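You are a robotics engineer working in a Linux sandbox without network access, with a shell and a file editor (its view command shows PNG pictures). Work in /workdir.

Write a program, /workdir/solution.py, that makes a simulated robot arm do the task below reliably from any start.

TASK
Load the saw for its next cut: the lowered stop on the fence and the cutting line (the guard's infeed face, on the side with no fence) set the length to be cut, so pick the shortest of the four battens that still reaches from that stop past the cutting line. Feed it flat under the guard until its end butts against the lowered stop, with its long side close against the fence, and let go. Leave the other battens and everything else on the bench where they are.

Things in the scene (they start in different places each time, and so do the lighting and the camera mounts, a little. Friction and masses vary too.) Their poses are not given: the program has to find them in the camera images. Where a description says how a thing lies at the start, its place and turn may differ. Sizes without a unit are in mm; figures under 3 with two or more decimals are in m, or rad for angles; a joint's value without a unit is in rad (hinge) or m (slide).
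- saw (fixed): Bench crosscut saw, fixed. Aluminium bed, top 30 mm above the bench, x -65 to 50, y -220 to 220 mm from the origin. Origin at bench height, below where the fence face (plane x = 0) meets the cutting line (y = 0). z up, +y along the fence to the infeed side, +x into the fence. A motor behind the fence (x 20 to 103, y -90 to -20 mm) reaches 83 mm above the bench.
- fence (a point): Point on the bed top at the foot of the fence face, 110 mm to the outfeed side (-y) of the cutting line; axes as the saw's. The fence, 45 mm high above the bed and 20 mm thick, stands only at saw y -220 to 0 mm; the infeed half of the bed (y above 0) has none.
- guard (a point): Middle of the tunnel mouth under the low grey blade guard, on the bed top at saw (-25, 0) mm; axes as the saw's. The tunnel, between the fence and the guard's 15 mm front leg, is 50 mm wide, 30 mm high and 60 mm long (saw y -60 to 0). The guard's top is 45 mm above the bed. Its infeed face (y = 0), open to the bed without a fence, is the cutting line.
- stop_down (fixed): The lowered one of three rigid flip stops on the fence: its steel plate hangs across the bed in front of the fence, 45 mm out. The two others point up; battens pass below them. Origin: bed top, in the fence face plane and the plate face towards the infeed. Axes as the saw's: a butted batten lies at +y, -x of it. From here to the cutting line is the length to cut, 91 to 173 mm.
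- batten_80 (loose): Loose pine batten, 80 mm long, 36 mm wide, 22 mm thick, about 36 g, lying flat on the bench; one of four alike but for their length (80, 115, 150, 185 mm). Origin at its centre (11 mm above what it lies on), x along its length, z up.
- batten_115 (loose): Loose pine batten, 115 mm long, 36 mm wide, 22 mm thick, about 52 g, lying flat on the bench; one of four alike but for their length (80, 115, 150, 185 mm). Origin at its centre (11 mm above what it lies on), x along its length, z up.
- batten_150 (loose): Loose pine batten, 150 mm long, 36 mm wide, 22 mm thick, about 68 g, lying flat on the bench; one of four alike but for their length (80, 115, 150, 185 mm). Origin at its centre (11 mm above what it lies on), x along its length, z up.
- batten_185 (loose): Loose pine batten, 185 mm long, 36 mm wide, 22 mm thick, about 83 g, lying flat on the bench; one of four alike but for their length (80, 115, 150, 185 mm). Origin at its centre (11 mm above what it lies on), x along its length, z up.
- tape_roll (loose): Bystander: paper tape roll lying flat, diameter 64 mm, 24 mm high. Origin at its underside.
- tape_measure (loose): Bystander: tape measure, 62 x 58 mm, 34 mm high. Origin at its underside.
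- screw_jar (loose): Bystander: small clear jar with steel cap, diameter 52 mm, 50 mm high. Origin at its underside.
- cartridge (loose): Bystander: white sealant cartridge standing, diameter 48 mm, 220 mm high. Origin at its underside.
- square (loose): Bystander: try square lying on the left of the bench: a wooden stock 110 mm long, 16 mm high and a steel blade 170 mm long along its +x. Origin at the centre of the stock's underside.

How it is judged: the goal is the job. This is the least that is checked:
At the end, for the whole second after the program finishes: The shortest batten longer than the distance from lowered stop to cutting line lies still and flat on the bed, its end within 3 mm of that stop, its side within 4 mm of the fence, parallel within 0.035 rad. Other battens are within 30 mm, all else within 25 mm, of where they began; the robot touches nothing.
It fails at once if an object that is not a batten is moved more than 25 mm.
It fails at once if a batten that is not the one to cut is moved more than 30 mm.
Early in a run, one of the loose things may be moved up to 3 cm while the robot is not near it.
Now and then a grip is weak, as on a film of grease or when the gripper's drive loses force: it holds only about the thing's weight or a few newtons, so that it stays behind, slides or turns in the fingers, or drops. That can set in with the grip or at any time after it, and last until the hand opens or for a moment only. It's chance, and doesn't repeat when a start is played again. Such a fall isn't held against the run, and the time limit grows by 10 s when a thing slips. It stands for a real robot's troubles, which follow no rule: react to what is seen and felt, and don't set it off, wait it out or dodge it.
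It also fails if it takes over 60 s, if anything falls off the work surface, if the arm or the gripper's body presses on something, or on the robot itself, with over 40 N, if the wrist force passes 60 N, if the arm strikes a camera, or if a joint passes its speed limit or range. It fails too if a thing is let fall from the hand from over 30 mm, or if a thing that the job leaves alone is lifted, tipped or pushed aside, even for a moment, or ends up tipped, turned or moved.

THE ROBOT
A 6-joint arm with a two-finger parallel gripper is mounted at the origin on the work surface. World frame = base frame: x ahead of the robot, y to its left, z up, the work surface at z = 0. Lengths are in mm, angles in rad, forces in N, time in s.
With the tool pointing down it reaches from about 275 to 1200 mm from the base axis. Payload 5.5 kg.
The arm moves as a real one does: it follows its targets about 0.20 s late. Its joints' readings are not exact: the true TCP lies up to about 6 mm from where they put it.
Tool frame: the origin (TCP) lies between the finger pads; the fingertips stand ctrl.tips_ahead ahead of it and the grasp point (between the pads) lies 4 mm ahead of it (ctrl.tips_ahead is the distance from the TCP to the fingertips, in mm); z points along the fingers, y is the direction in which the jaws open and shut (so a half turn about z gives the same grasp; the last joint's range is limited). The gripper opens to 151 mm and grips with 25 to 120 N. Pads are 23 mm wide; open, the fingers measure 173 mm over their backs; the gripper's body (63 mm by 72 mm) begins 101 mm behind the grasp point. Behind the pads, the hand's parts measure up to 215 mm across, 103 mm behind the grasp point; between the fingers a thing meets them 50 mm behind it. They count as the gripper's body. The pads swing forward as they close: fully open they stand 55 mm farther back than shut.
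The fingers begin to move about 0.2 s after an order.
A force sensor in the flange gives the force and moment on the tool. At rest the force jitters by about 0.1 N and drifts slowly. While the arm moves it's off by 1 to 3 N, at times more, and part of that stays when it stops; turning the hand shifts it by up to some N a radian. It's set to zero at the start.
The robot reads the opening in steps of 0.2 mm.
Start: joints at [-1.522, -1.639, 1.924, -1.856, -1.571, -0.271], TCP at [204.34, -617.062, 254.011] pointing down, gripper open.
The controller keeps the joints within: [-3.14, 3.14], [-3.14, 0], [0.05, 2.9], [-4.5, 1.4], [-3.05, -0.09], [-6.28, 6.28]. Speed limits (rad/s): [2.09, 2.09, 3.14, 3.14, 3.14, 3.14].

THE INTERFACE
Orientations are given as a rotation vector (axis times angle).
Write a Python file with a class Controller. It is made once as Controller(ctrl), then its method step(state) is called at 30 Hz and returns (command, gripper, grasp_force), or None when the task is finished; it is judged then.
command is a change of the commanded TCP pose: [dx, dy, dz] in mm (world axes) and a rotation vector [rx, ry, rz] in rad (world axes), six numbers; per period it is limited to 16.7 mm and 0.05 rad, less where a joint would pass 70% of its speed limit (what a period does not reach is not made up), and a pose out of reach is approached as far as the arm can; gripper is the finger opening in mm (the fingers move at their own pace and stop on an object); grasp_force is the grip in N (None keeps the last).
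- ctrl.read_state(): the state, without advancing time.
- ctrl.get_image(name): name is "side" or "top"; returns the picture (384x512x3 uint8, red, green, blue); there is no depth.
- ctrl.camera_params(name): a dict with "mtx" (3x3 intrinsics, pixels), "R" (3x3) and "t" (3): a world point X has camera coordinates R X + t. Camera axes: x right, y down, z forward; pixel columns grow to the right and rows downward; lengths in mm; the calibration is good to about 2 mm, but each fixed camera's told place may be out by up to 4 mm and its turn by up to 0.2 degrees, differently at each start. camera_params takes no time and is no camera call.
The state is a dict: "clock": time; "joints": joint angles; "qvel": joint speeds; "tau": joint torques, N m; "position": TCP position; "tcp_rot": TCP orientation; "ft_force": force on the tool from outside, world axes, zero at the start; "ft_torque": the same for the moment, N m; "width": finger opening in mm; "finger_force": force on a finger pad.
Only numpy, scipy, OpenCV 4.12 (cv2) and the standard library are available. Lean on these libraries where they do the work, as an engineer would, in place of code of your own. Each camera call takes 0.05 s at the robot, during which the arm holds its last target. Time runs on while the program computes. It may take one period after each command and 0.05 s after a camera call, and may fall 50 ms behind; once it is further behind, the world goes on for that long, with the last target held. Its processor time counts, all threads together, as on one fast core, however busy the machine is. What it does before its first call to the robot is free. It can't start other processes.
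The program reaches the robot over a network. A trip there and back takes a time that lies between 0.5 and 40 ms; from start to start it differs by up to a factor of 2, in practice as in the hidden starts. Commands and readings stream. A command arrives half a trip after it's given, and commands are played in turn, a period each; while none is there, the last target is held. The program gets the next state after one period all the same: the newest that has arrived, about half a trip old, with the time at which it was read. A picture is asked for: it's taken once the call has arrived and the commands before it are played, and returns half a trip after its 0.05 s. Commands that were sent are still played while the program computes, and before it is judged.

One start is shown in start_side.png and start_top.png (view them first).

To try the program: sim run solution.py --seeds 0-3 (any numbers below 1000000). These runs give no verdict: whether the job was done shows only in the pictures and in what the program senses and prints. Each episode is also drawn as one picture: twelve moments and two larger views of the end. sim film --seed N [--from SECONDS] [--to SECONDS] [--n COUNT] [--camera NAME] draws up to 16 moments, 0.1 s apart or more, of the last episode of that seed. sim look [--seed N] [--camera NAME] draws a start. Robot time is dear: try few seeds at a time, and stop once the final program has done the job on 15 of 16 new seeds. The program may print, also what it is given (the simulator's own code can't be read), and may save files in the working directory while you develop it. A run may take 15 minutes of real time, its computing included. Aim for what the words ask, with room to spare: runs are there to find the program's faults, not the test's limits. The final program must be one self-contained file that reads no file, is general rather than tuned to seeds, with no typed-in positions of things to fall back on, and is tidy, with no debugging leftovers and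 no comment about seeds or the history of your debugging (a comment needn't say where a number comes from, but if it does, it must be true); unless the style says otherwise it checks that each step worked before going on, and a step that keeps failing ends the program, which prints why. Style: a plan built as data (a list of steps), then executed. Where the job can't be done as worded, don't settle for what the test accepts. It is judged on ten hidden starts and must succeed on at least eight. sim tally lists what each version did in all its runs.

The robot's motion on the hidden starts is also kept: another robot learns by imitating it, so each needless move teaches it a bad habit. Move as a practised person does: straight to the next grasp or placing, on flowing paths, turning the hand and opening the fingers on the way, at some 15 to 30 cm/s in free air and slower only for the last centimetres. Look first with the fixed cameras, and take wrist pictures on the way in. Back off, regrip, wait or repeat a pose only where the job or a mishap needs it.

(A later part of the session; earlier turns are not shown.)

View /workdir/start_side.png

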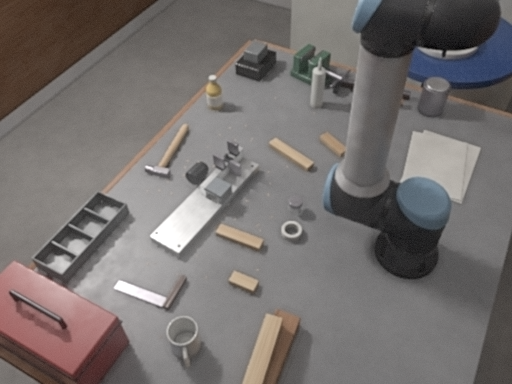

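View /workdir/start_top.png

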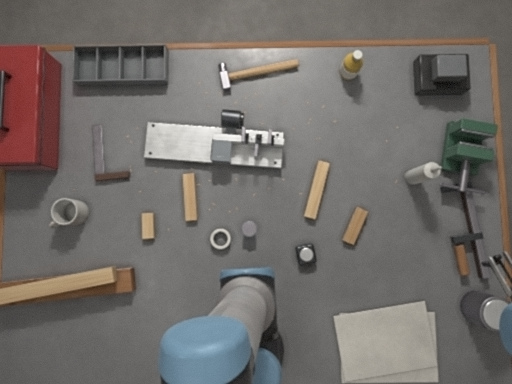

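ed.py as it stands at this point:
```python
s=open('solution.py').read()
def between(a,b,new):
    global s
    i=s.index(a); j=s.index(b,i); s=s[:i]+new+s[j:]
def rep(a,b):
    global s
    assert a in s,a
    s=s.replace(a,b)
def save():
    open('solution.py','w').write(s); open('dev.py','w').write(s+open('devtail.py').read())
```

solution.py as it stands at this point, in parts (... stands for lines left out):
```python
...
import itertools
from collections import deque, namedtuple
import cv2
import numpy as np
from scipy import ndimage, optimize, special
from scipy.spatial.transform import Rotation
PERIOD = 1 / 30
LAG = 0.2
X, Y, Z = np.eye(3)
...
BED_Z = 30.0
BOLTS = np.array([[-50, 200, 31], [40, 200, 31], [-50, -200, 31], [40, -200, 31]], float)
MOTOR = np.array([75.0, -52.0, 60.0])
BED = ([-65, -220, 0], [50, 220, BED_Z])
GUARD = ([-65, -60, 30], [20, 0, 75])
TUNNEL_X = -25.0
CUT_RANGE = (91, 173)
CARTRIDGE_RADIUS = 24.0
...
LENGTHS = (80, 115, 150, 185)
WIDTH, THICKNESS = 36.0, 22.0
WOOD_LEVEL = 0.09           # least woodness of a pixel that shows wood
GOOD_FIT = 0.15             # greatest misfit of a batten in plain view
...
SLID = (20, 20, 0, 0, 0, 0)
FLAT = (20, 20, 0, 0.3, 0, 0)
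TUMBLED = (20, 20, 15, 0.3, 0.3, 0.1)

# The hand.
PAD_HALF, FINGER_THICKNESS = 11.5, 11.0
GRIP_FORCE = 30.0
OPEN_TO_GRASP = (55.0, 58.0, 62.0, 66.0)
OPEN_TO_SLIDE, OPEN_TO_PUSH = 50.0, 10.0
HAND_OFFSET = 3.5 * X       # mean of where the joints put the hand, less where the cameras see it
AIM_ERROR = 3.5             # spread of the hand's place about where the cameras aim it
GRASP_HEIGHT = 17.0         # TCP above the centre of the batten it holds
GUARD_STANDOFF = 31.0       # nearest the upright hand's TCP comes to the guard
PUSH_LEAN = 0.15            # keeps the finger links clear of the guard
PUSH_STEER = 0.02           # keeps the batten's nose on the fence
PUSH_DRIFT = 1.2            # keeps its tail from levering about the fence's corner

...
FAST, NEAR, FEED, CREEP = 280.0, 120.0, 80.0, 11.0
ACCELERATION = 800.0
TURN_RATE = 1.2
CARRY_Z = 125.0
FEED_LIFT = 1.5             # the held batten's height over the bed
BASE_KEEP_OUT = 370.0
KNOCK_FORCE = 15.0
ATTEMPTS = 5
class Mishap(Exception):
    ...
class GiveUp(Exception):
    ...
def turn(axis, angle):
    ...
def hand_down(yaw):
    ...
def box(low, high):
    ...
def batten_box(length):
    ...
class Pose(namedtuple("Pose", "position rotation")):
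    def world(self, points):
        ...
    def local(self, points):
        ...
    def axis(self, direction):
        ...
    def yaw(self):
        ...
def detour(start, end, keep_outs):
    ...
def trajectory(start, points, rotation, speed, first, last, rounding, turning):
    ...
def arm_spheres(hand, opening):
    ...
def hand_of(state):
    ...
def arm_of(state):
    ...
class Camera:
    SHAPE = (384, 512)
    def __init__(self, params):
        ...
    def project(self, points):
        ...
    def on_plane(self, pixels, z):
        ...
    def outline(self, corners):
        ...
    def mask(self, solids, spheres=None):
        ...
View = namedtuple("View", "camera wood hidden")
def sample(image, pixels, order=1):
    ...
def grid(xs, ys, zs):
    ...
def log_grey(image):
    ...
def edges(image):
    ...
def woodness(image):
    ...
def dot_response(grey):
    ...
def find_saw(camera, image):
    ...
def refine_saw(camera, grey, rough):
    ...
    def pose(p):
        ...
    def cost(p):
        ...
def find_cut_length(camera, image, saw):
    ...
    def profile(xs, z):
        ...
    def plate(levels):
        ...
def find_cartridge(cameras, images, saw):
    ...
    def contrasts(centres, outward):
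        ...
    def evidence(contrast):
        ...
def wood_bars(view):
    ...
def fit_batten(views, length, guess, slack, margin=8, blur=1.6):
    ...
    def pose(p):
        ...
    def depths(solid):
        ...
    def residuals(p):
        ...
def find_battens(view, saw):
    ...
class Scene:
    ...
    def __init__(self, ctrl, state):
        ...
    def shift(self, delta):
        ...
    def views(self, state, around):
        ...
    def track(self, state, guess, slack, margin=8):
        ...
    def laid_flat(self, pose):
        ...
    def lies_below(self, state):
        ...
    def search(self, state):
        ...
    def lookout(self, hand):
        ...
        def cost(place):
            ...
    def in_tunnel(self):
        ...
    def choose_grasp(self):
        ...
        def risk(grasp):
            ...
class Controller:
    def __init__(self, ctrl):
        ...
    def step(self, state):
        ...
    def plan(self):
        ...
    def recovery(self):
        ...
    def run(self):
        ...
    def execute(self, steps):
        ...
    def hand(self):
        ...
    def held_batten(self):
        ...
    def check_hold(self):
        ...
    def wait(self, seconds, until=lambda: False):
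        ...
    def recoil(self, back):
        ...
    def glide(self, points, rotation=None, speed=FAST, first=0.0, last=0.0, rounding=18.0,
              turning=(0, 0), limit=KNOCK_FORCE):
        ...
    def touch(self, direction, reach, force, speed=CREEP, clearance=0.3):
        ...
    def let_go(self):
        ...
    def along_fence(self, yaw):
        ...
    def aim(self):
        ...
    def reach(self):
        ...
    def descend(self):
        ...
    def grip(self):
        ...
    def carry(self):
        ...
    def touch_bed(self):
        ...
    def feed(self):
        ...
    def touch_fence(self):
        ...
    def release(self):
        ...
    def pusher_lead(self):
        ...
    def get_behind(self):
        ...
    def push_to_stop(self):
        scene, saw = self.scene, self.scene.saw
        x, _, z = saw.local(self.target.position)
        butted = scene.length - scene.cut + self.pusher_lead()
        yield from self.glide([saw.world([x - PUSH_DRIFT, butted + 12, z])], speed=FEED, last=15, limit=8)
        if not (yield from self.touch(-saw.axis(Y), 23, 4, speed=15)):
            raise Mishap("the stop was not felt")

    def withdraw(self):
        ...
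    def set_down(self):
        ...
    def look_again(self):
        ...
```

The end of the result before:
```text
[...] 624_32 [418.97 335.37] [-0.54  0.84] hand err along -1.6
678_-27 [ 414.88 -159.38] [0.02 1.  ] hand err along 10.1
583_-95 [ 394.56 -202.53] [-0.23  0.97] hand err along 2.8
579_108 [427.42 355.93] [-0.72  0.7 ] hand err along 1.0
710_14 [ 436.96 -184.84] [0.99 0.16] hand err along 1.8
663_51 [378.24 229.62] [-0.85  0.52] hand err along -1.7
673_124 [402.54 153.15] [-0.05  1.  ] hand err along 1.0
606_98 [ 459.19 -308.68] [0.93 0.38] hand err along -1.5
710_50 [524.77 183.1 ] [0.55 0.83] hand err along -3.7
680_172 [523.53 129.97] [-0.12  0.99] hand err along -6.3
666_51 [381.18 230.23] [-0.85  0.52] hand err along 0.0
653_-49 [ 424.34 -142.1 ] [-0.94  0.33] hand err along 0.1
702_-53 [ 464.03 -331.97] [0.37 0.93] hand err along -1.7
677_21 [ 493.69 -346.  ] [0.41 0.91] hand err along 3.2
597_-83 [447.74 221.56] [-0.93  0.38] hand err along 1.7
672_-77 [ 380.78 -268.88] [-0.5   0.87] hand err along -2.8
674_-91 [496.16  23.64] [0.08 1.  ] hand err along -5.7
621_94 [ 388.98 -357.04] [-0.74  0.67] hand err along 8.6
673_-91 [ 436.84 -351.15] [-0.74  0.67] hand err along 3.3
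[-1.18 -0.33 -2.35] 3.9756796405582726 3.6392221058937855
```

```bash
cd /workdir; python3 - <<'E'
from ed import *
rep("AIM_ERROR = 3.5 ","AIM_ERROR = 4.0 ")
rep("butted + 12","butted + 14"); rep("23, 4, speed=15","24, 4, speed=15")
save()
E
python3 -m pyflakes solution.py 2>&1 | head; awk 'length>120' solution.py; sed -n 1,65p solution.py; sed -n '/^class Scene/,$p' solution.py
```

```bash
cd /workdir; sleep 2; sim run solution.py --seeds 1000-1015 | grep -v printed
```

```text
"""Load the saw: pick the shortest batten that is long enough, feed it to the lowered stop.

The fixed cameras find the saw (by its bolt heads), the lowered stop and the battens.
The bed, the fence and the stop are then found by touch. The batten ends up almost
wholly past the guard's face, so it is fed in as far as the fingers can follow, and
pushed the rest of the way by its end. Units: mm, rad, N, s.
"""
import itertools
from collections import deque, namedtuple

import cv2
import numpy as np
from scipy import ndimage, optimize, special
from scipy.spatial.transform import Rotation

PERIOD = 1 / 30
LAG = 0.2
X, Y, Z = np.eye(3)

# The saw, in its own frame.
BED_Z = 30.0
BOLTS = np.array([[-50, 200, 31], [40, 200, 31], [-50, -200, 31], [40, -200, 31]], float)
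MOTOR = np.array([75.0, -52.0, 60.0])
BED = ([-65, -220, 0], [50, 220, BED_Z])
GUARD = ([-65, -60, 30], [20, 0, 75])
TUNNEL_X = -25.0
CUT_RANGE = (91, 173)

CARTRIDGE_RADIUS = 24.0

# The battens.
LENGTHS = (80, 115, 150, 185)
WIDTH, THICKNESS = 36.0, 22.0
WOOD_LEVEL = 0.09           # least woodness of a pixel that shows wood
GOOD_FIT = 0.15             # greatest misfit of a batten in plain view

# How far a guess at a batten's pose may be off, in x, y, z, yaw, pitch and roll.
SLID = (20, 20, 0, 0, 0, 0)
FLAT = (20, 20, 0, 0.3, 0, 0)
TUMBLED = (20, 20, 15, 0.3, 0.3, 0.1)

# The hand.
PAD_HALF, FINGER_THICKNESS = 11.5, 11.0
GRIP_FORCE = 30.0
OPEN_TO_GRASP = (55.0, 58.0, 62.0, 66.0)
OPEN_TO_SLIDE, OPEN_TO_PUSH = 50.0, 10.0
HAND_OFFSET = 3.5 * X       # mean of where the joints put the hand, less where the cameras see it
AIM_ERROR = 4.0             # spread of the hand's place about where the cameras aim it
GRASP_HEIGHT = 17.0         # TCP above the centre of the batten it holds
GUARD_STANDOFF = 31.0       # nearest the upright hand's TCP comes to the guard
PUSH_LEAN = 0.15            # keeps the finger links clear of the guard
PUSH_STEER = 0.02           # keeps the batten's nose on the fence
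PUSH_DRIFT = 1.2            # keeps its tail from levering about the fence's corner

# Motion.
FAST, NEAR, FEED, CREEP = 280.0, 120.0, 80.0, 11.0
ACCELERATION = 800.0
TURN_RATE = 1.2
CARRY_Z = 125.0
FEED_LIFT = 1.5             # the held batten's height over the bed
BASE_KEEP_OUT = 370.0
KNOCK_FORCE = 15.0
ATTEMPTS = 5


class Scene:
    """What the cameras know of the bench."""

    def __init__(self, ctrl, state):
        self.ctrl = ctrl
        self.cameras = {name: Camera(ctrl.camera_params(name)) for name in ("top", "side")}
        images = {name: ctrl.get_image(name) for name in self.cameras}
        top, side = (View(camera, woodness(images[name]), camera.mask([], arm_of(state)))
                     for name, camera in self.cameras.items())
        saw = find_saw(top.camera, images["top"])
        battens = find_battens(top, saw)
        self.cut = find_cut_length(top.camera, images["top"], saw)
        self.length = min(length for length in LENGTHS if length > self.cut)
        if self.length not in battens:
            raise GiveUp(f"the {self.length} mm batten is not to be seen")

        # Each camera's told place is a little out: make them agree on the battens.
        fits = [(pose, *fit_batten([side], length, pose, SLID, 12)) for length, pose in battens.items()]
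        gaps = [seen.position - pose.position for pose, seen, misfit in fits if misfit < GOOD_FIT / 2]
        gap = np.median(gaps, axis=0) if gaps else np.zeros(3)
        side.camera.centre -= gap
        self.saw, self.batten, self.others = saw, battens.pop(self.length), battens
        self.cartridge = find_cartridge(self.cameras, images, self.saw)
        self.clutter = edges(images["top"]) * ~top.camera.mask([self.batten.world(batten_box(self.length))])
        self.shift(0.4 * gap + HAND_OFFSET)

    def shift(self, delta):
        """Move the cameras and all they have seen, to match the arm's own idea of where it is."""
        poses = (self.saw, self.batten, *self.others.values())
        for point in (self.cartridge, *(c.centre for c in self.cameras.values()), *(p.position for p in poses)):
            point += delta

    def views(self, state, around):
        """Fresh views from the cameras that can see some of a batten lying at around."""
        arm = arm_of(state)
        solids = [pose.world(batten_box(length)) for length, pose in self.others.items()]
        solids.append(self.saw.world(box(*GUARD)))
        spine = around.world(np.linspace(-X, X, 20) * self.length / 2)
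        pictures = []
        for name, camera in self.cameras.items():
            hidden = camera.mask(solids, arm)
            if sample(hidden, camera.project(spine), order=0).mean() < 0.85:
                pictures.append((camera, self.ctrl.get_image(name), hidden))
        return [View(camera, woodness(image), hidden) for camera, image, hidden in pictures]

    def track(self, state, guess, slack, margin=8):
        """Update the batten's pose from a close guess."""
        views = self.views(state, guess)
        pose, misfit = fit_batten(views, self.length, guess, slack, margin)
        if np.linalg.norm(pose.position - guess.position) > 8 or misfit > GOOD_FIT:
            pose, misfit = fit_batten(views, self.length, pose, slack, 5)
        if misfit > 2 * GOOD_FIT:
            raise Mishap("the batten is not seen where it should be")
        self.batten = pose

    def laid_flat(self, pose):
        """The pose of a batten that lies flat on the bed or the bench, below the given one."""
        x, y, _ = self.saw.local(pose.position)
        floor = BED_Z if BED[0][0] < x < BED[1][0] and BED[0][1] < y < BED[1][1] else 0
        return Pose(self.saw.world([x, y, floor + THICKNESS / 2]), turn(Z, pose.yaw))

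    def lies_below(self, state):
        """Whether the batten is seen lying flat right below where it was last known."""
        guess = self.laid_flat(self.batten)
        pose, misfit = fit_batten(self.views(state, guess), self.length, guess, FLAT)
        found = misfit < GOOD_FIT / 3 and np.linalg.norm(pose.position - guess.position) < 15
        self.batten = pose if found else guess
        return found

    def search(self, state):
        """Find the batten near where it was last known, however it has come to lie."""
        views = self.views(state, self.batten)
        fits = [fit_batten(views, self.length, self.batten, FLAT)] if self.in_tunnel() else []
        bars = [bar for view in views for bar, _ in wood_bars(view)]
        bars.sort(key=lambda bar: np.linalg.norm(bar.position - self.batten.position))
        for bar, roll in itertools.product(bars[:3], (0, np.pi / 2)):
            pose = Pose(bar.position + 12 * Z, bar.rotation * turn(X, roll))
            pose, _ = fit_batten(views, self.length, pose, TUMBLED, 12)
            pose, misfit = fit_batten(views, self.length, pose, TUMBLED, 5)
            if np.linalg.norm(pose.position - self.batten.position) < 250:
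                fits += [(pose, 1.5 * misfit), fit_batten(views, self.length, self.laid_flat(pose), FLAT, 5)]
        pose, misfit = min(fits, key=lambda fit: fit[1], default=(None, np.inf))
        if misfit > GOOD_FIT:
            raise Mishap("the batten is not to be found")
        if abs(pose.axis(Y)[2]) > 0.85:
            raise GiveUp("the batten has fallen on its edge and will not pass under the guard")
        self.batten = pose

    def lookout(self, hand):
        """The nearest place for the hand that leaves the batten's surroundings in view."""
        spread = np.linspace(-90, 90, 5)
        area = grid(spread, spread, 0).reshape(-1, 3) + self.batten.position * [1, 1, 0]
        places = grid([-120, 0, 120], np.arange(-300, 301, 75), 0).reshape(-1, 3)
        places += [*hand.position[:2], CARRY_Z + 75]
        way = np.linspace(0, 1, 10)[1:, None]

        def cost(place):
            passing = np.linalg.norm((hand.position + way * (place - hand.position) - self.cartridge)[:, :2], axis=1)
            arm = arm_spheres(Pose(place, hand.rotation), OPEN_TO_SLIDE)
            hidden = sum(sample(c.mask([], arm), c.project(area), order=0).mean() for c in self.cameras.values())
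            return 800 * hidden + np.linalg.norm(place - hand.position) + 50 * max(140 - passing.min(), 0)

        return min((place for place in places if np.hypot(*place[:2]) > BASE_KEEP_OUT), key=cost)

    def in_tunnel(self):
        ends = self.saw.local(self.batten.world(np.outer([-0.5, 0.5], X) * self.length))
        x, y, z = ends[ends[:, 1].argmin()]
        return abs(x - TUNNEL_X) < 15 and y < 3 and abs(z - BED_Z - THICKNESS / 2) < 10

    def choose_grasp(self):
        """Offset along the batten and jaw opening: near the middle, with room for the fingers."""
        if self.in_tunnel():
            short = max(GUARD_STANDOFF - self.saw.local(self.batten.position)[1], 0)
            return short * np.sign(self.batten.axis(X) @ self.saw.axis(Y)), OPEN_TO_GRASP[-1]
        beside = np.r_[-62:-43:2, 44:63:2]
        cartridge = self.batten.local(self.cartridge)[:2]

        def risk(grasp):
            offset, opening = grasp
            fingers = grid(offset + np.linspace(-18, 18, 13), beside, THICKNESS / 2)
            edge = sample(self.clutter, self.cameras["top"].project(self.batten.world(fingers)))
            occupied = np.clip((np.percentile(edge, 80, axis=(0, 2)) - 0.025) / 0.12, 0, 0.7)
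            on_neighbour = occupied * special.ndtr((opening / 2 + FINGER_THICKNESS - abs(beside)) / AIM_ERROR)
            on_batten = 2 * special.ndtr((WIDTH - opening) / 2 / AIM_ERROR)
            body = [40, opening / 2 + 32]
            room = np.linalg.norm(np.maximum(abs(cartridge - [offset, 0]) - body, 0)) - CARTRIDGE_RADIUS
            on_cartridge = special.ndtr(-room / (2 * AIM_ERROR))
            return on_neighbour.max() + on_batten + on_cartridge + 1e-3 * abs(offset)

        return min(itertools.product(np.linspace(-1, 1, 9) * self.length / 6, OPEN_TO_GRASP), key=risk)


# ---------------------------------------------------------------- the job

class Controller:
    def __init__(self, ctrl):
        self.ctrl = ctrl
        self.state = ctrl.read_state()
        self.target = self.hand
        self.opening = self.state["width"]
        self.forces = deque(maxlen=10)
        self.holding = None     # the batten's centre in the tool frame, while it is held
        self.held_width = None
        self.bed_z = None       # TCP height with the held batten on the bed
        self.fence_x = None     # the TCP's saw x in line with the batten, once that lies at the fence
        self.scene = None
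        self.program = self.run()

    def step(self, state):
        self.state = state
        self.forces.append(np.array(state["ft_force"]))
        before = self.target
        pose = next(self.program, None)
        if pose is None:
            return None
        self.target = pose
        spin = (pose.rotation * before.rotation.inv()).as_rotvec()
        return np.r_[pose.position - before.position, spin], self.opening, GRIP_FORCE

    def plan(self):
        """The steps that remain, for the batten as it lies now."""
        pick = [self.reach, self.descend, self.grip]
        place = [self.carry, self.touch_bed]
        load = [self.feed, self.touch_fence, self.release]
        butt = [self.get_behind, self.push_to_stop, self.withdraw]
        if self.fence_x is not None:
            return butt
        if self.scene.in_tunnel():
            return pick + load + butt
        return pick + place + load + butt

    def recovery(self):
        """The steps after a mishap that lead back to a known state."""
        return [self.set_down] if self.fence_x is not None else [self.set_down, self.look_again]

    def run(self):
        try:
            self.scene = Scene(self.ctrl, self.state)
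            print(f"cut length {self.scene.cut:.0f} mm: loading the {self.scene.length} mm batten")
            for attempt in range(ATTEMPTS):
                try:
                    if attempt:
                        yield from self.execute(self.recovery())
                    yield from self.execute(self.plan())
                    print("the saw is loaded")
                    return
                except Mishap as mishap:
                    print(f"{self.state['clock']:.1f} s: {mishap}")
            yield from self.set_down()
            raise GiveUp(f"{ATTEMPTS} attempts have failed")
        except (GiveUp, Mishap) as reason:
            print(f"giving up: {reason}")

    def execute(self, steps):
        for step in steps:
            try:
                yield from step()
            except Mishap as mishap:
                raise Mishap(f"step {step.__name__} failed: {mishap}") from None

    # ------------------------------------------------------------ motion

    @property
    def hand(self):
        return hand_of(self.state)

    def held_batten(self):
        return Pose(self.hand.world(self.holding), turn(Z, self.hand.yaw))

    def check_hold(self):
        if self.holding is not None and self.state["width"] < self.held_width - 5:
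            self.scene.batten = self.held_batten()
            self.holding = None
            raise Mishap("the batten slipped out of the fingers")

    def wait(self, seconds, until=lambda: False):
        for _ in range(round(seconds / PERIOD)):
            if until():
                return True
            yield self.target
        return until()

    def recoil(self, back):
        """Take back the commands the arm has not yet followed, and back off by a vector."""
        goal = self.hand.position + back
        for position in np.linspace(self.target.position, goal,
                                    2 + int(np.linalg.norm(goal - self.target.position) / 10))[1:]:
            yield Pose(position, self.target.rotation)

    def glide(self, points, rotation=None, speed=FAST, first=0.0, last=0.0, rounding=18.0,
              turning=(0, 0), limit=KNOCK_FORCE):
        """Move through the points, watching the grip and the wrist force."""
        rotation = self.target.rotation if rotation is None else rotation
        poses = trajectory(self.target, points, rotation, speed, first, last, rounding, turning)
        for tick, pose in enumerate(poses):
            self.check_hold()
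            if not first and tick * PERIOD <= LAG:  # a load that eases on setting off is no knock
                self.forces.extend([self.forces[-1]] * self.forces.maxlen)
            ahead = pose.position - self.hand.position
            ahead /= max(np.linalg.norm(ahead), 1e-6)
            knock = self.forces[-1] - self.forces[0]
            if np.linalg.norm(knock) > limit and knock @ ahead < -limit / 2:
                yield from self.recoil(-3 * ahead)
                yield from self.wait(2 * LAG)
                raise Mishap(f"the hand met something ({np.linalg.norm(knock):.0f} N)")
            yield pose

    def touch(self, direction, reach, force, speed=CREEP, clearance=0.3):
        """Creep along a direction until a force resists, and stop just clear; False if none does."""
        rest = np.median(self.forces, axis=0)
        for _ in range(round(reach / (speed * PERIOD) + LAG / PERIOD)):
            self.check_hold()
            resisting = (rest - self.forces[-1]) @ direction
            if resisting > force:
                contact = self.hand.position
                yield from self.recoil(-direction * (clearance + 0.15 * speed))
                yield Pose(contact - direction * clearance, self.target.rotation)
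                return True
            if resisting < force / 2:
                rest += 0.1 * (self.forces[-1] - rest)
            yield Pose(self.target.position + direction * speed * PERIOD, self.target.rotation)
        yield from self.recoil(np.zeros(3))
        return False

    def let_go(self):
        if self.holding is not None:
            self.scene.batten, self.holding = self.held_batten(), None
        self.opening = max(self.opening, OPEN_TO_SLIDE)
        if not (yield from self.wait(1.5, lambda: self.state["width"] > WIDTH + 2)):
            raise Mishap("the fingers do not open")

    def along_fence(self, yaw):
        """Of the two hand yaws that lay a batten along the fence, the nearer to yaw."""
        fence = self.scene.saw.yaw + np.pi / 2
        return fence + np.pi * np.round((yaw - fence) / np.pi)

    def aim(self):
        """Set the fingers for the batten as it lies, and return the pose that grasps it."""
        offset, self.opening = self.scene.choose_grasp()
        batten, now = self.scene.batten, self.target.yaw
        yaw = batten.yaw + np.pi * np.round((now - batten.yaw) / np.pi)
        position = batten.world(offset * X)
        floor = BED_Z if self.scene.in_tunnel() else 0
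        position[2] = max(position[2], floor + THICKNESS / 2) + GRASP_HEIGHT
        return Pose(position, hand_down(yaw))

    # ------------------------------------------------------------ steps

    def reach(self):
        """Swing over to the batten, turning the hand and setting the fingers on the way."""
        grasp = self.aim()
        if np.linalg.norm((grasp.position - self.target.position)[:2]) < 25:
            return
        keep_outs = [(np.zeros(3), BASE_KEEP_OUT), (self.scene.cartridge, 160)]
        way = detour(self.target.position, grasp.position + 110 * Z, keep_outs)
        yield from self.glide([way, grasp.position + 65 * Z], grasp.rotation, last=40, rounding=25, turning=(0, 20))

    def descend(self):
        """Look again, since the batten may have been moved, and straddle it."""
        self.scene.track(self.state, self.scene.batten, FLAT, margin=14)
        grasp = self.aim()
        yield from self.glide([grasp.position + 45 * Z, grasp.position], grasp.rotation, NEAR,
                              first=40, rounding=6, turning=(0, 35))

    def grip(self):
        """Close gently for the last millimetres, since the pads swing down as they close."""
        for opening in np.linspace(WIDTH + 8, WIDTH - 3, 8):
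            self.opening = opening
            yield self.target
        self.opening = 0.0
        yield from self.wait(LAG + 0.1)
        self.held_width = self.state["width"]
        if abs(self.held_width - WIDTH) > 4:
            raise Mishap(f"the fingers closed to {self.held_width:.0f} mm")
        self.holding = self.hand.local(self.scene.batten.position) * X + GRASP_HEIGHT * Z
        self.bed_z = self.hand.position[2]

    def carry(self):
        """Lift the batten, and bring it down in line with the tunnel, just short of the bed."""
        scene, start = self.scene, self.target.position
        rotation = hand_down(self.along_fence(self.target.yaw))
        centre = scene.saw.world([TUNNEL_X, scene.length / 2 + 25, BED_Z + THICKNESS / 2])
        end = centre - rotation.apply(self.holding)
        sweep = scene.length / 2 + abs(self.holding[0])
        keep_outs = [(np.zeros(3), BASE_KEEP_OUT), (scene.cartridge, sweep + 60)]
        keep_outs += [(scene.saw.world([0, -cut, 0]), sweep + 25) for cut in np.linspace(*CUT_RANGE, 3)]
        nearly_there = np.linalg.norm(end - start) < 25 and (rotation.inv() * self.target.rotation).magnitude() < 0.2
        height = end[2] + 20 if nearly_there else CARRY_Z
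        way = detour(np.r_[start[:2], height], np.r_[end[:2], height], keep_outs)
        yield from self.glide([way, end + 16 * Z], rotation, last=50, turning=(65, 35))
        yield from self.glide([end + 6 * Z], speed=30, first=30, last=CREEP, limit=8)
        self.bed_z = end[2]

    def touch_bed(self):
        """Feel for the bed. At an unexpected height, the batten has shifted in the fingers: reseat it."""
        felt = yield from self.touch(-Z, 9, 5, clearance=FEED_LIFT)
        height = self.target.position[2] - FEED_LIFT
        if felt and height < self.bed_z + 2.8:
            self.bed_z = height
            return
        print(f"{self.state['clock']:.1f} s: the batten has shifted in the fingers; gripping it afresh")
        yield from self.let_go()
        yield from self.glide([np.r_[self.target.position[:2], self.bed_z]], speed=40)
        yield from self.grip()

    def feed(self):
        """See how the batten lies to the tunnel, and feed it in as far as the hand can go."""
        scene, saw = self.scene, self.scene.saw
        scene.track(self.state, scene.laid_flat(self.held_batten()), SLID)
        across = saw.axis(X)    # the jaws centre the batten, so any offset this way is the cameras'
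        scene.shift(across * ((self.target.position - scene.batten.position) @ across))
        hand, batten = saw.local(self.target.position), saw.local(scene.batten.position)
        x, z = TUNNEL_X, self.bed_z + FEED_LIFT
        mouth = hand[1] - (batten[1] - scene.length / 2)
        rotation = hand_down(self.along_fence(self.target.yaw))
        entry = 25 if hand[1] > mouth - 6 else 0
        if entry:
            yield from self.glide([saw.world([x, mouth + 5, z])], rotation, FEED, last=entry)
            yield from self.glide([saw.world([x, mouth - 7, z])], speed=entry, first=entry, last=entry, limit=8)
        yield from self.glide([saw.world([x + 2, GUARD_STANDOFF, z])], rotation, FEED, first=entry, limit=8)

    def touch_fence(self):
        if not (yield from self.touch(self.scene.saw.axis(X), 12, 3, clearance=0.6)):
            raise Mishap("the fence was not felt")

    def release(self):
        """Let go, and see how far in the batten has come."""
        yield from self.let_go()
        scene = self.scene
        along = scene.saw.local(scene.batten.position)[1]
        place = scene.saw.world([-WIDTH / 2, along, BED_Z + THICKNESS / 2])
        scene.track(self.state, Pose(place, scene.batten.rotation), SLID)
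        if not scene.in_tunnel():
            raise Mishap("the batten is not in the tunnel")
        self.fence_x = scene.saw.local(self.target.position)[0]

    def pusher_lead(self):
        """How far the leaning fingertips reach ahead of the TCP along the fence."""
        return PAD_HALF * np.cos(PUSH_LEAN) + self.ctrl.tips_ahead * np.sin(PUSH_LEAN)

    def get_behind(self):
        """Slide back off the batten's end and bring the fingers together behind it."""
        scene, saw = self.scene, self.scene.saw
        end = saw.local(scene.batten.position)[1] + scene.length / 2
        behind = max(end + self.pusher_lead(), saw.local(self.target.position)[1]) + 20
        lean = turn(saw.axis(X), -PUSH_LEAN) * hand_down(self.along_fence(self.target.yaw) + PUSH_STEER)
        yield from self.glide([saw.world([self.fence_x, behind, self.bed_z + 4])], lean, 180)
        self.opening = OPEN_TO_PUSH
        if not (yield from self.wait(1.0, lambda: self.state["width"] < WIDTH - 8)):
            raise Mishap("the fingers are not behind the batten")

    def push_to_stop(self):
        scene, saw = self.scene, self.scene.saw
        x, _, z = saw.local(self.target.position)
        butted = scene.length - scene.cut + self.pusher_lead()
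        yield from self.glide([saw.world([x - PUSH_DRIFT, butted + 14, z])], speed=FEED, last=15, limit=8)
        if not (yield from self.touch(-saw.axis(Y), 24, 4, speed=15)):
            raise Mishap("the stop was not felt")

    def withdraw(self):
        saw, start = self.scene.saw, self.target.position
        back = start + 25 * saw.axis(Y)
        yield from self.glide([back, back + 20 * saw.axis(Y) + 60 * Z], speed=180, rounding=10, limit=np.inf)

    def set_down(self):
        """Halt, lower what is still held onto whatever is below it, and let go."""
        yield from self.recoil(np.zeros(3))
        if self.holding is not None:
            rest = self.scene.laid_flat(self.held_batten()).position[2] + GRASP_HEIGHT
            yield from self.touch(-Z, self.target.position[2] - rest, 3, speed=12)
        yield from self.let_go()

    def look_again(self):
        """Rise clear and find the batten, moving the arm out of the view only if need be."""
        start, upright = self.target.position, hand_down(self.target.yaw)
        if start[2] < CARRY_Z - 30:
            yield from self.glide([np.r_[start[:2], CARRY_Z - 10]], limit=np.inf)
        yield from self.wait(LAG)
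        if self.scene.lies_below(self.state):
            return
        place = self.scene.lookout(Pose(self.target.position, upright))
        yield from self.glide([np.r_[start[:2], place[2]], place], upright, turning=(50, 0))
        yield from self.wait(LAG)
        self.scene.search(self.state)
```

```text
seed 1000: ran (16.26 s, 0.29 s of it while the program computed)
  peaks (forces smoothed over 0.04 s; joint_speed as a share of its limit): {'wrist_N': 12.14, 'joint_speed': 0.46}
    cut length 161 mm: loading the 185 mm batten
    the saw is loaded
seed 1001: ran (18.05 s, 0.2 s of it while the program computed)
  peaks (forces smoothed over 0.04 s; joint_speed as a share of its limit): {'wrist_N': 13.5, 'joint_speed': 0.35}
    cut length 169 mm: loading the 185 mm batten
    the saw is loaded
seed 1002: ran (15.99 s, 0.38 s of it while the program computed)
  peaks (forces smoothed over 0.04 s; joint_speed as a share of its limit): {'wrist_N': 13.45, 'joint_speed': 0.37}
    cut length 134 mm: loading the 150 mm batten
    the saw is loaded
seed 1003: ran (17.8 s, 0.28 s of it while the program computed)
  peaks (forces smoothed over 0.04 s; joint_speed as a share of its limit): {'wrist_N': 9.31, 'joint_speed': 0.49}
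    cut length 128 mm: loading the 150 mm batten
    the saw is loaded
seed 1004: ran (15.94 s, 0.24 s of it while the program computed)
  peaks (forces smoothed over 0.04 s; joint_speed as a share of its limit): {'wrist_N': 15.25, 'joint_speed': 0.42}
    cut length 94 mm: loading the 115 mm batten
    the saw is loaded
seed 1005: ran (22.51 s, 0.4 s of it while the program computed)
  peaks (forces smoothed over 0.04 s; joint_speed as a share of its limit): {'wrist_N': 13.95, 'joint_speed': 0.37}
    cut length 167 mm: loading the 185 mm batten
    6.8 s: step carry failed: the batten slipped out of the fingers
    the saw is loaded
seed 1006: ran (16.77 s, 0.31 s of it while the program computed)
  peaks (forces smoothed over 0.04 s; joint_speed as a share of its limit): {'wrist_N': 18.22, 'joint_speed': 0.37}
    cut length 133 mm: loading the 150 mm batten
    the saw is loaded
seed 1007: ran (15.18 s, 0.24 s of it while the program computed)
  peaks (forces smoothed over 0.04 s; joint_speed as a share of its limit): {'wrist_N': 14.28, 'joint_speed': 0.28}
    cut length 92 mm: loading the 115 mm batten
    the saw is loaded
seed 1008: ran (16.02 s, 0.28 s of it while the program computed)
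  peaks (forces smoothed over 0.04 s; joint_speed as a share of its limit): {'wrist_N': 12.5, 'joint_speed': 0.26}
    cut length 133 mm: loading the 150 mm batten
    the saw is loaded
seed 1009: ran (16.42 s, 0.26 s of it while the program computed)
  peaks (forces smoothed over 0.04 s; joint_speed as a share of its limit): {'wrist_N': 15.42, 'joint_speed': 0.36}
    cut length 137 mm: loading the 150 mm batten
    the saw is loaded
seed 1010: ran (15.86 s, 0.23 s of it while the program computed)
  peaks (forces smoothed over 0.04 s; joint_speed as a share of its limit): {'wrist_N': 17.72, 'joint_speed': 0.5}
    cut length 93 mm: loading the 115 mm batten
    the saw is loaded
seed 1011: ran (16.23 s, 0.34 s of it while the program computed)
  peaks (forces smoothed over 0.04 s; joint_speed as a share of its limit): {'wrist_N': 18.01, 'joint_speed': 0.3}
    cut length 132 mm: loading the 150 mm batten
    the saw is loaded
seed 1012: ran (19.92 s, 0.22 s of it while the program computed)
  peaks (forces smoothed over 0.04 s; joint_speed as a share of its limit): {'wrist_N': 14.52, 'joint_speed': 0.38}
    cut length 163 mm: loading the 185 mm batten
    9.9 s: the batten has shifted in the fingers; gripping it afresh
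    the saw is loaded
seed 1013: ran (16.02 s, 0.27 s of it while the program computed)
  peaks (forces smoothed over 0.04 s; joint_speed as a share of its limit): {'wrist_N': 12.92, 'joint_speed': 0.29}
    cut length 132 mm: loading the 150 mm batten
    the saw is loaded
seed 1014: ran (16.74 s, 0.3 s of it while the program computed)
  peaks (forces smoothed over 0.04 s; joint_speed as a share of its limit): {'wrist_N': 18.07, 'joint_speed': 0.38}
    cut length 100 mm: loading the 115 mm batten
    the saw is loaded
seed 1015: ran (17.23 s, 0.25 s of it while the program computed)
  peaks (forces smoothed over 0.04 s; joint_speed as a share of its limit): {'wrist_N': 11.61, 'joint_speed': 0.37}
    cut length 101 mm: loading the 115 mm batten
    the saw is loaded
seed 1000 drawn, picture: /workdir/pics/film_124_1000.png
seed 1001 drawn, picture: /workdir/pics/film_124_1001.png
seed 1002 drawn, picture: /workdir/pics/film_124_1002.png
seed 1003 drawn, picture: /workdir/pics/film_124_1003.png
seed 1004 drawn, picture: /workdir/pics/film_124_1004.png
seed 1005 drawn, picture: /workdir/pics/film_124_1005.png
seed 1006 drawn, picture: /workdir/pics/film_124_1006.png
seed 1007 drawn, picture: /workdir/pics/film_124_1007.png
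seed 1008 drawn, picture: /workdir/pics/film_124_1008.png
seed 1009 drawn, picture: /workdir/pics/film_124_1009.png
seed 1010 drawn, picture: /workdir/pics/film_124_1010.png
seed 1011 drawn, picture: /workdir/pics/film_124_1011.png
seed 1012 drawn, picture: /workdir/pics/film_124_1012.png
seed 1013 drawn, picture: /workdir/pics/film_124_1013.png
seed 1014 drawn, picture: /workdir/pics/film_124_1014.png
seed 1015 drawn, picture: /workdir/pics/film_124_1015.png
16 run
```

```bash
cd /workdir; python3 - <<'E'
import cv2,numpy as np
A=[];B=[]
for s in range(1000,1016):
    im=cv2.imread(f'pics/film_124_{s}.png'); a=cv2.resize(im[675+130:675+310,600+150:600+390],None,fx=2.1,fy=2.1,interpolation=2); cv2.putText(a,str(s),(5,20),0,.7,(0,255,255),2); A.append(a)
    f=cv2.resize(im[:225,:300],(500,375),interpolation=2); l=cv2.resize(im[450:675,900:],(500,375),interpolation=2); g,h=[cv2.cvtColor(x,6) for x in(f,l)]; B.append(np.dstack([h,h,g]))
for n,I in(('a',A),('b',B)): cv2.imwrite(f'pics/{n}.png',np.vstack([np.hstack(I[i:i+4]) for i in range(0,16,4)]))
E
sim tally | tail -25
```

View /workdir/pics/a.png

View /workdir/pics/b.png

```text
versions 1-4: 19 runs
version 5, dev.py: 2 runs, on seeds 0-1; peak wrist force 40 N, highest fall 0 mm, largest shift of a thing to be left alone 0 mm
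version 6, dev.py: 2 runs, on seeds 0-1; peak wrist force 12 N, highest fall 0 mm, largest shift of a thing to be left alone 0 mm
version 7, dev.py: 6 runs, on seeds 2-7; peak wrist force 18 N, highest fall 0 mm, largest shift of a thing to be left alone 0 mm
version 8, dev.py: 10 runs, on seeds 8-17; peak wrist force 37 N, highest fall 1 mm, largest shift of a thing to be left alone 0 mm
version 9, dev.py: 4 runs, on seeds 8-9,13-14; peak wrist force 13 N, highest fall 0 mm, largest shift of a thing to be left alone 0 mm
version 10, inj_a.py: 1 runs, on seeds 4; peak wrist force 13 N, highest fall 0 mm, largest shift of a thing to be left alone 0 mm
version 11, inj_b.py: 2 runs, on seeds 10-11; peak wrist force 24 N, highest fall 39 mm, largest shift of a thing to be left alone 0 mm
version 12, inj_a.py: 1 runs, on seeds 4; peak wrist force 13 N, highest fall 0 mm, largest shift of a thing to be left alone 0 mm
version 13, dev.py: 8 runs, on seeds 20-27; peak wrist force 16 N, highest fall 668 mm, largest shift of a thing to be left alone 0 mm
version 14, grab.py: 48 runs, on seeds 20-67; peak wrist force 0 N, highest fall 0 mm, largest shift of a thing to be left alone 0 mm
version 15, dev.py: 5 runs, on seeds 20-22,25,27; peak wrist force 16 N, highest fall 0 mm, largest shift of a thing to be left alone 0 mm
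version 16, solution.py as it stands: 16 runs, on seeds 1000-1015; peak wrist force 18 N, highest fall 0 mm, largest shift of a thing to be left alone 0 mm
```

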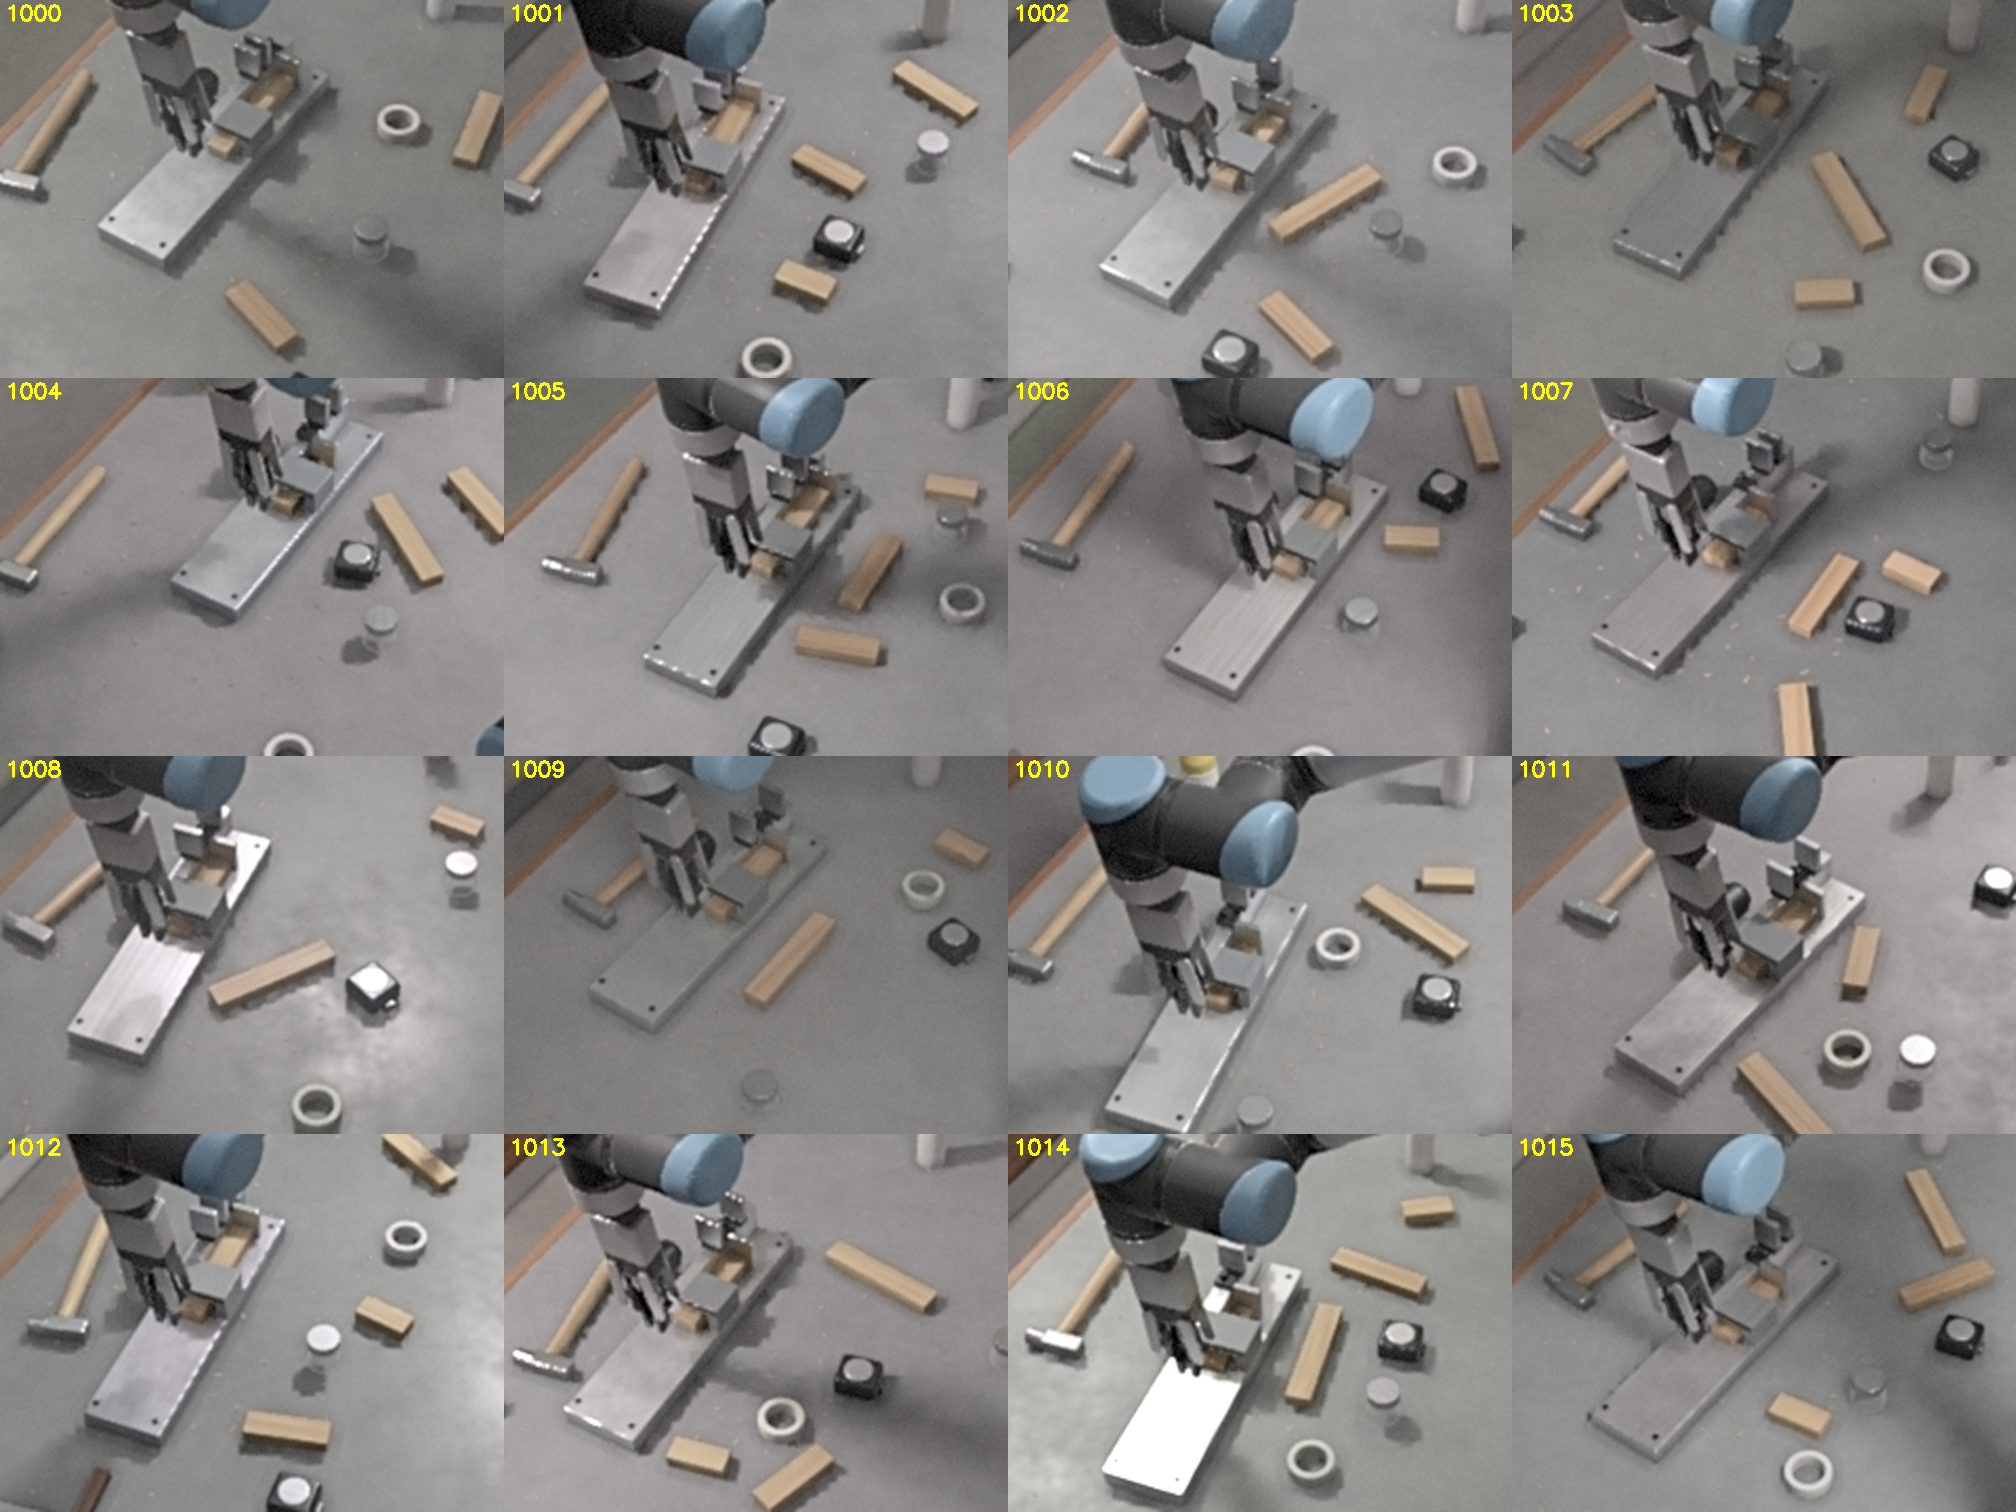

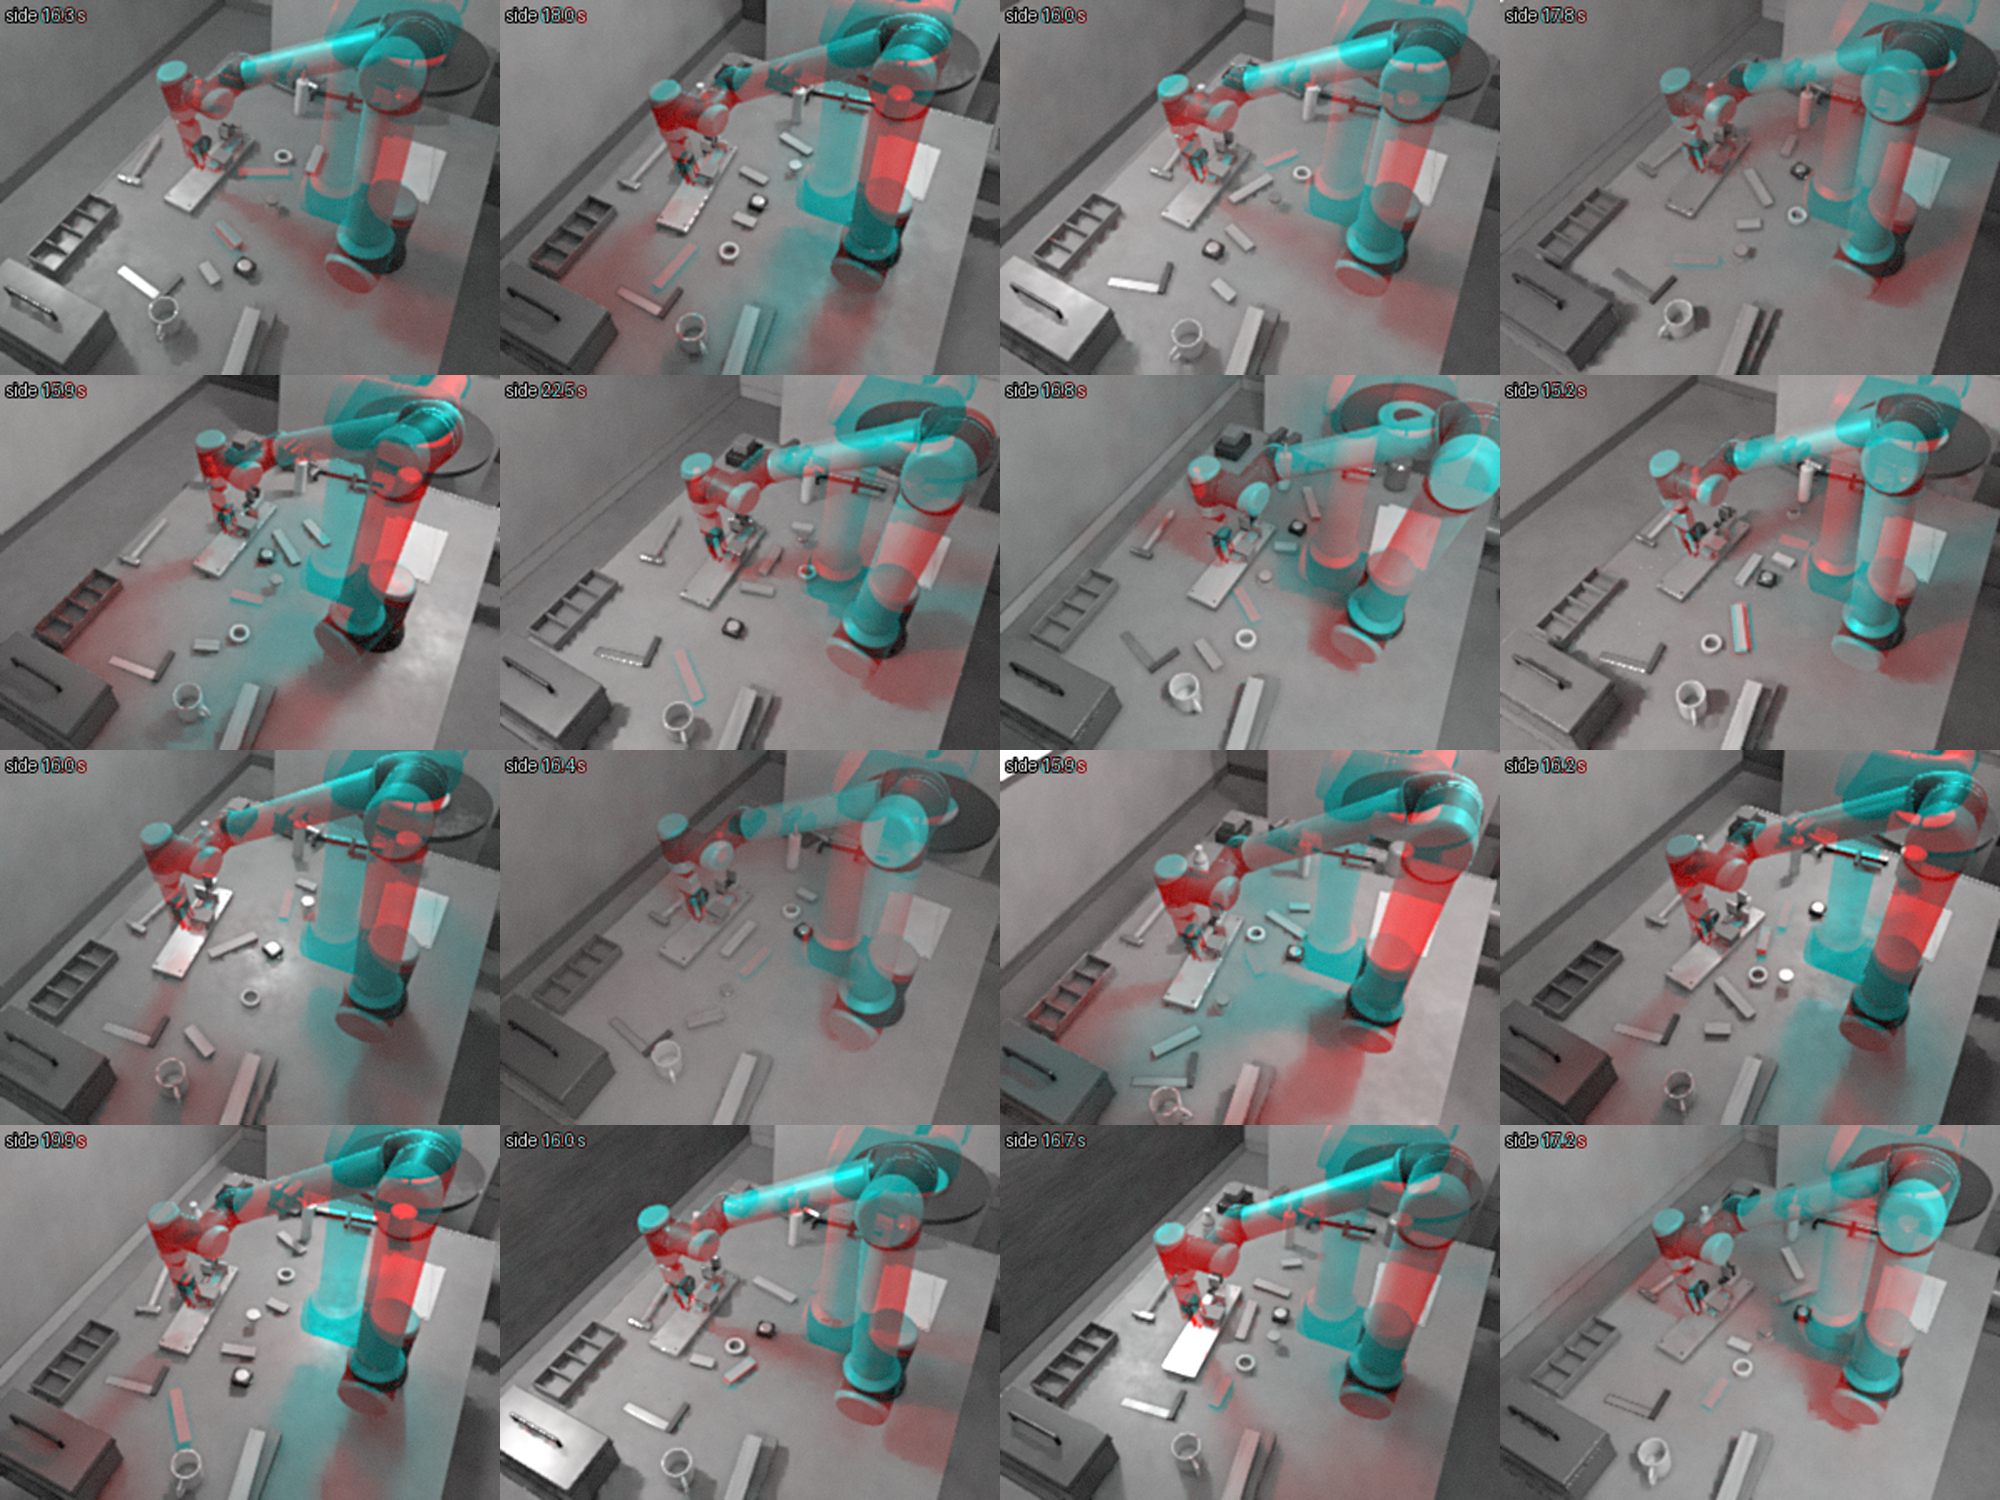

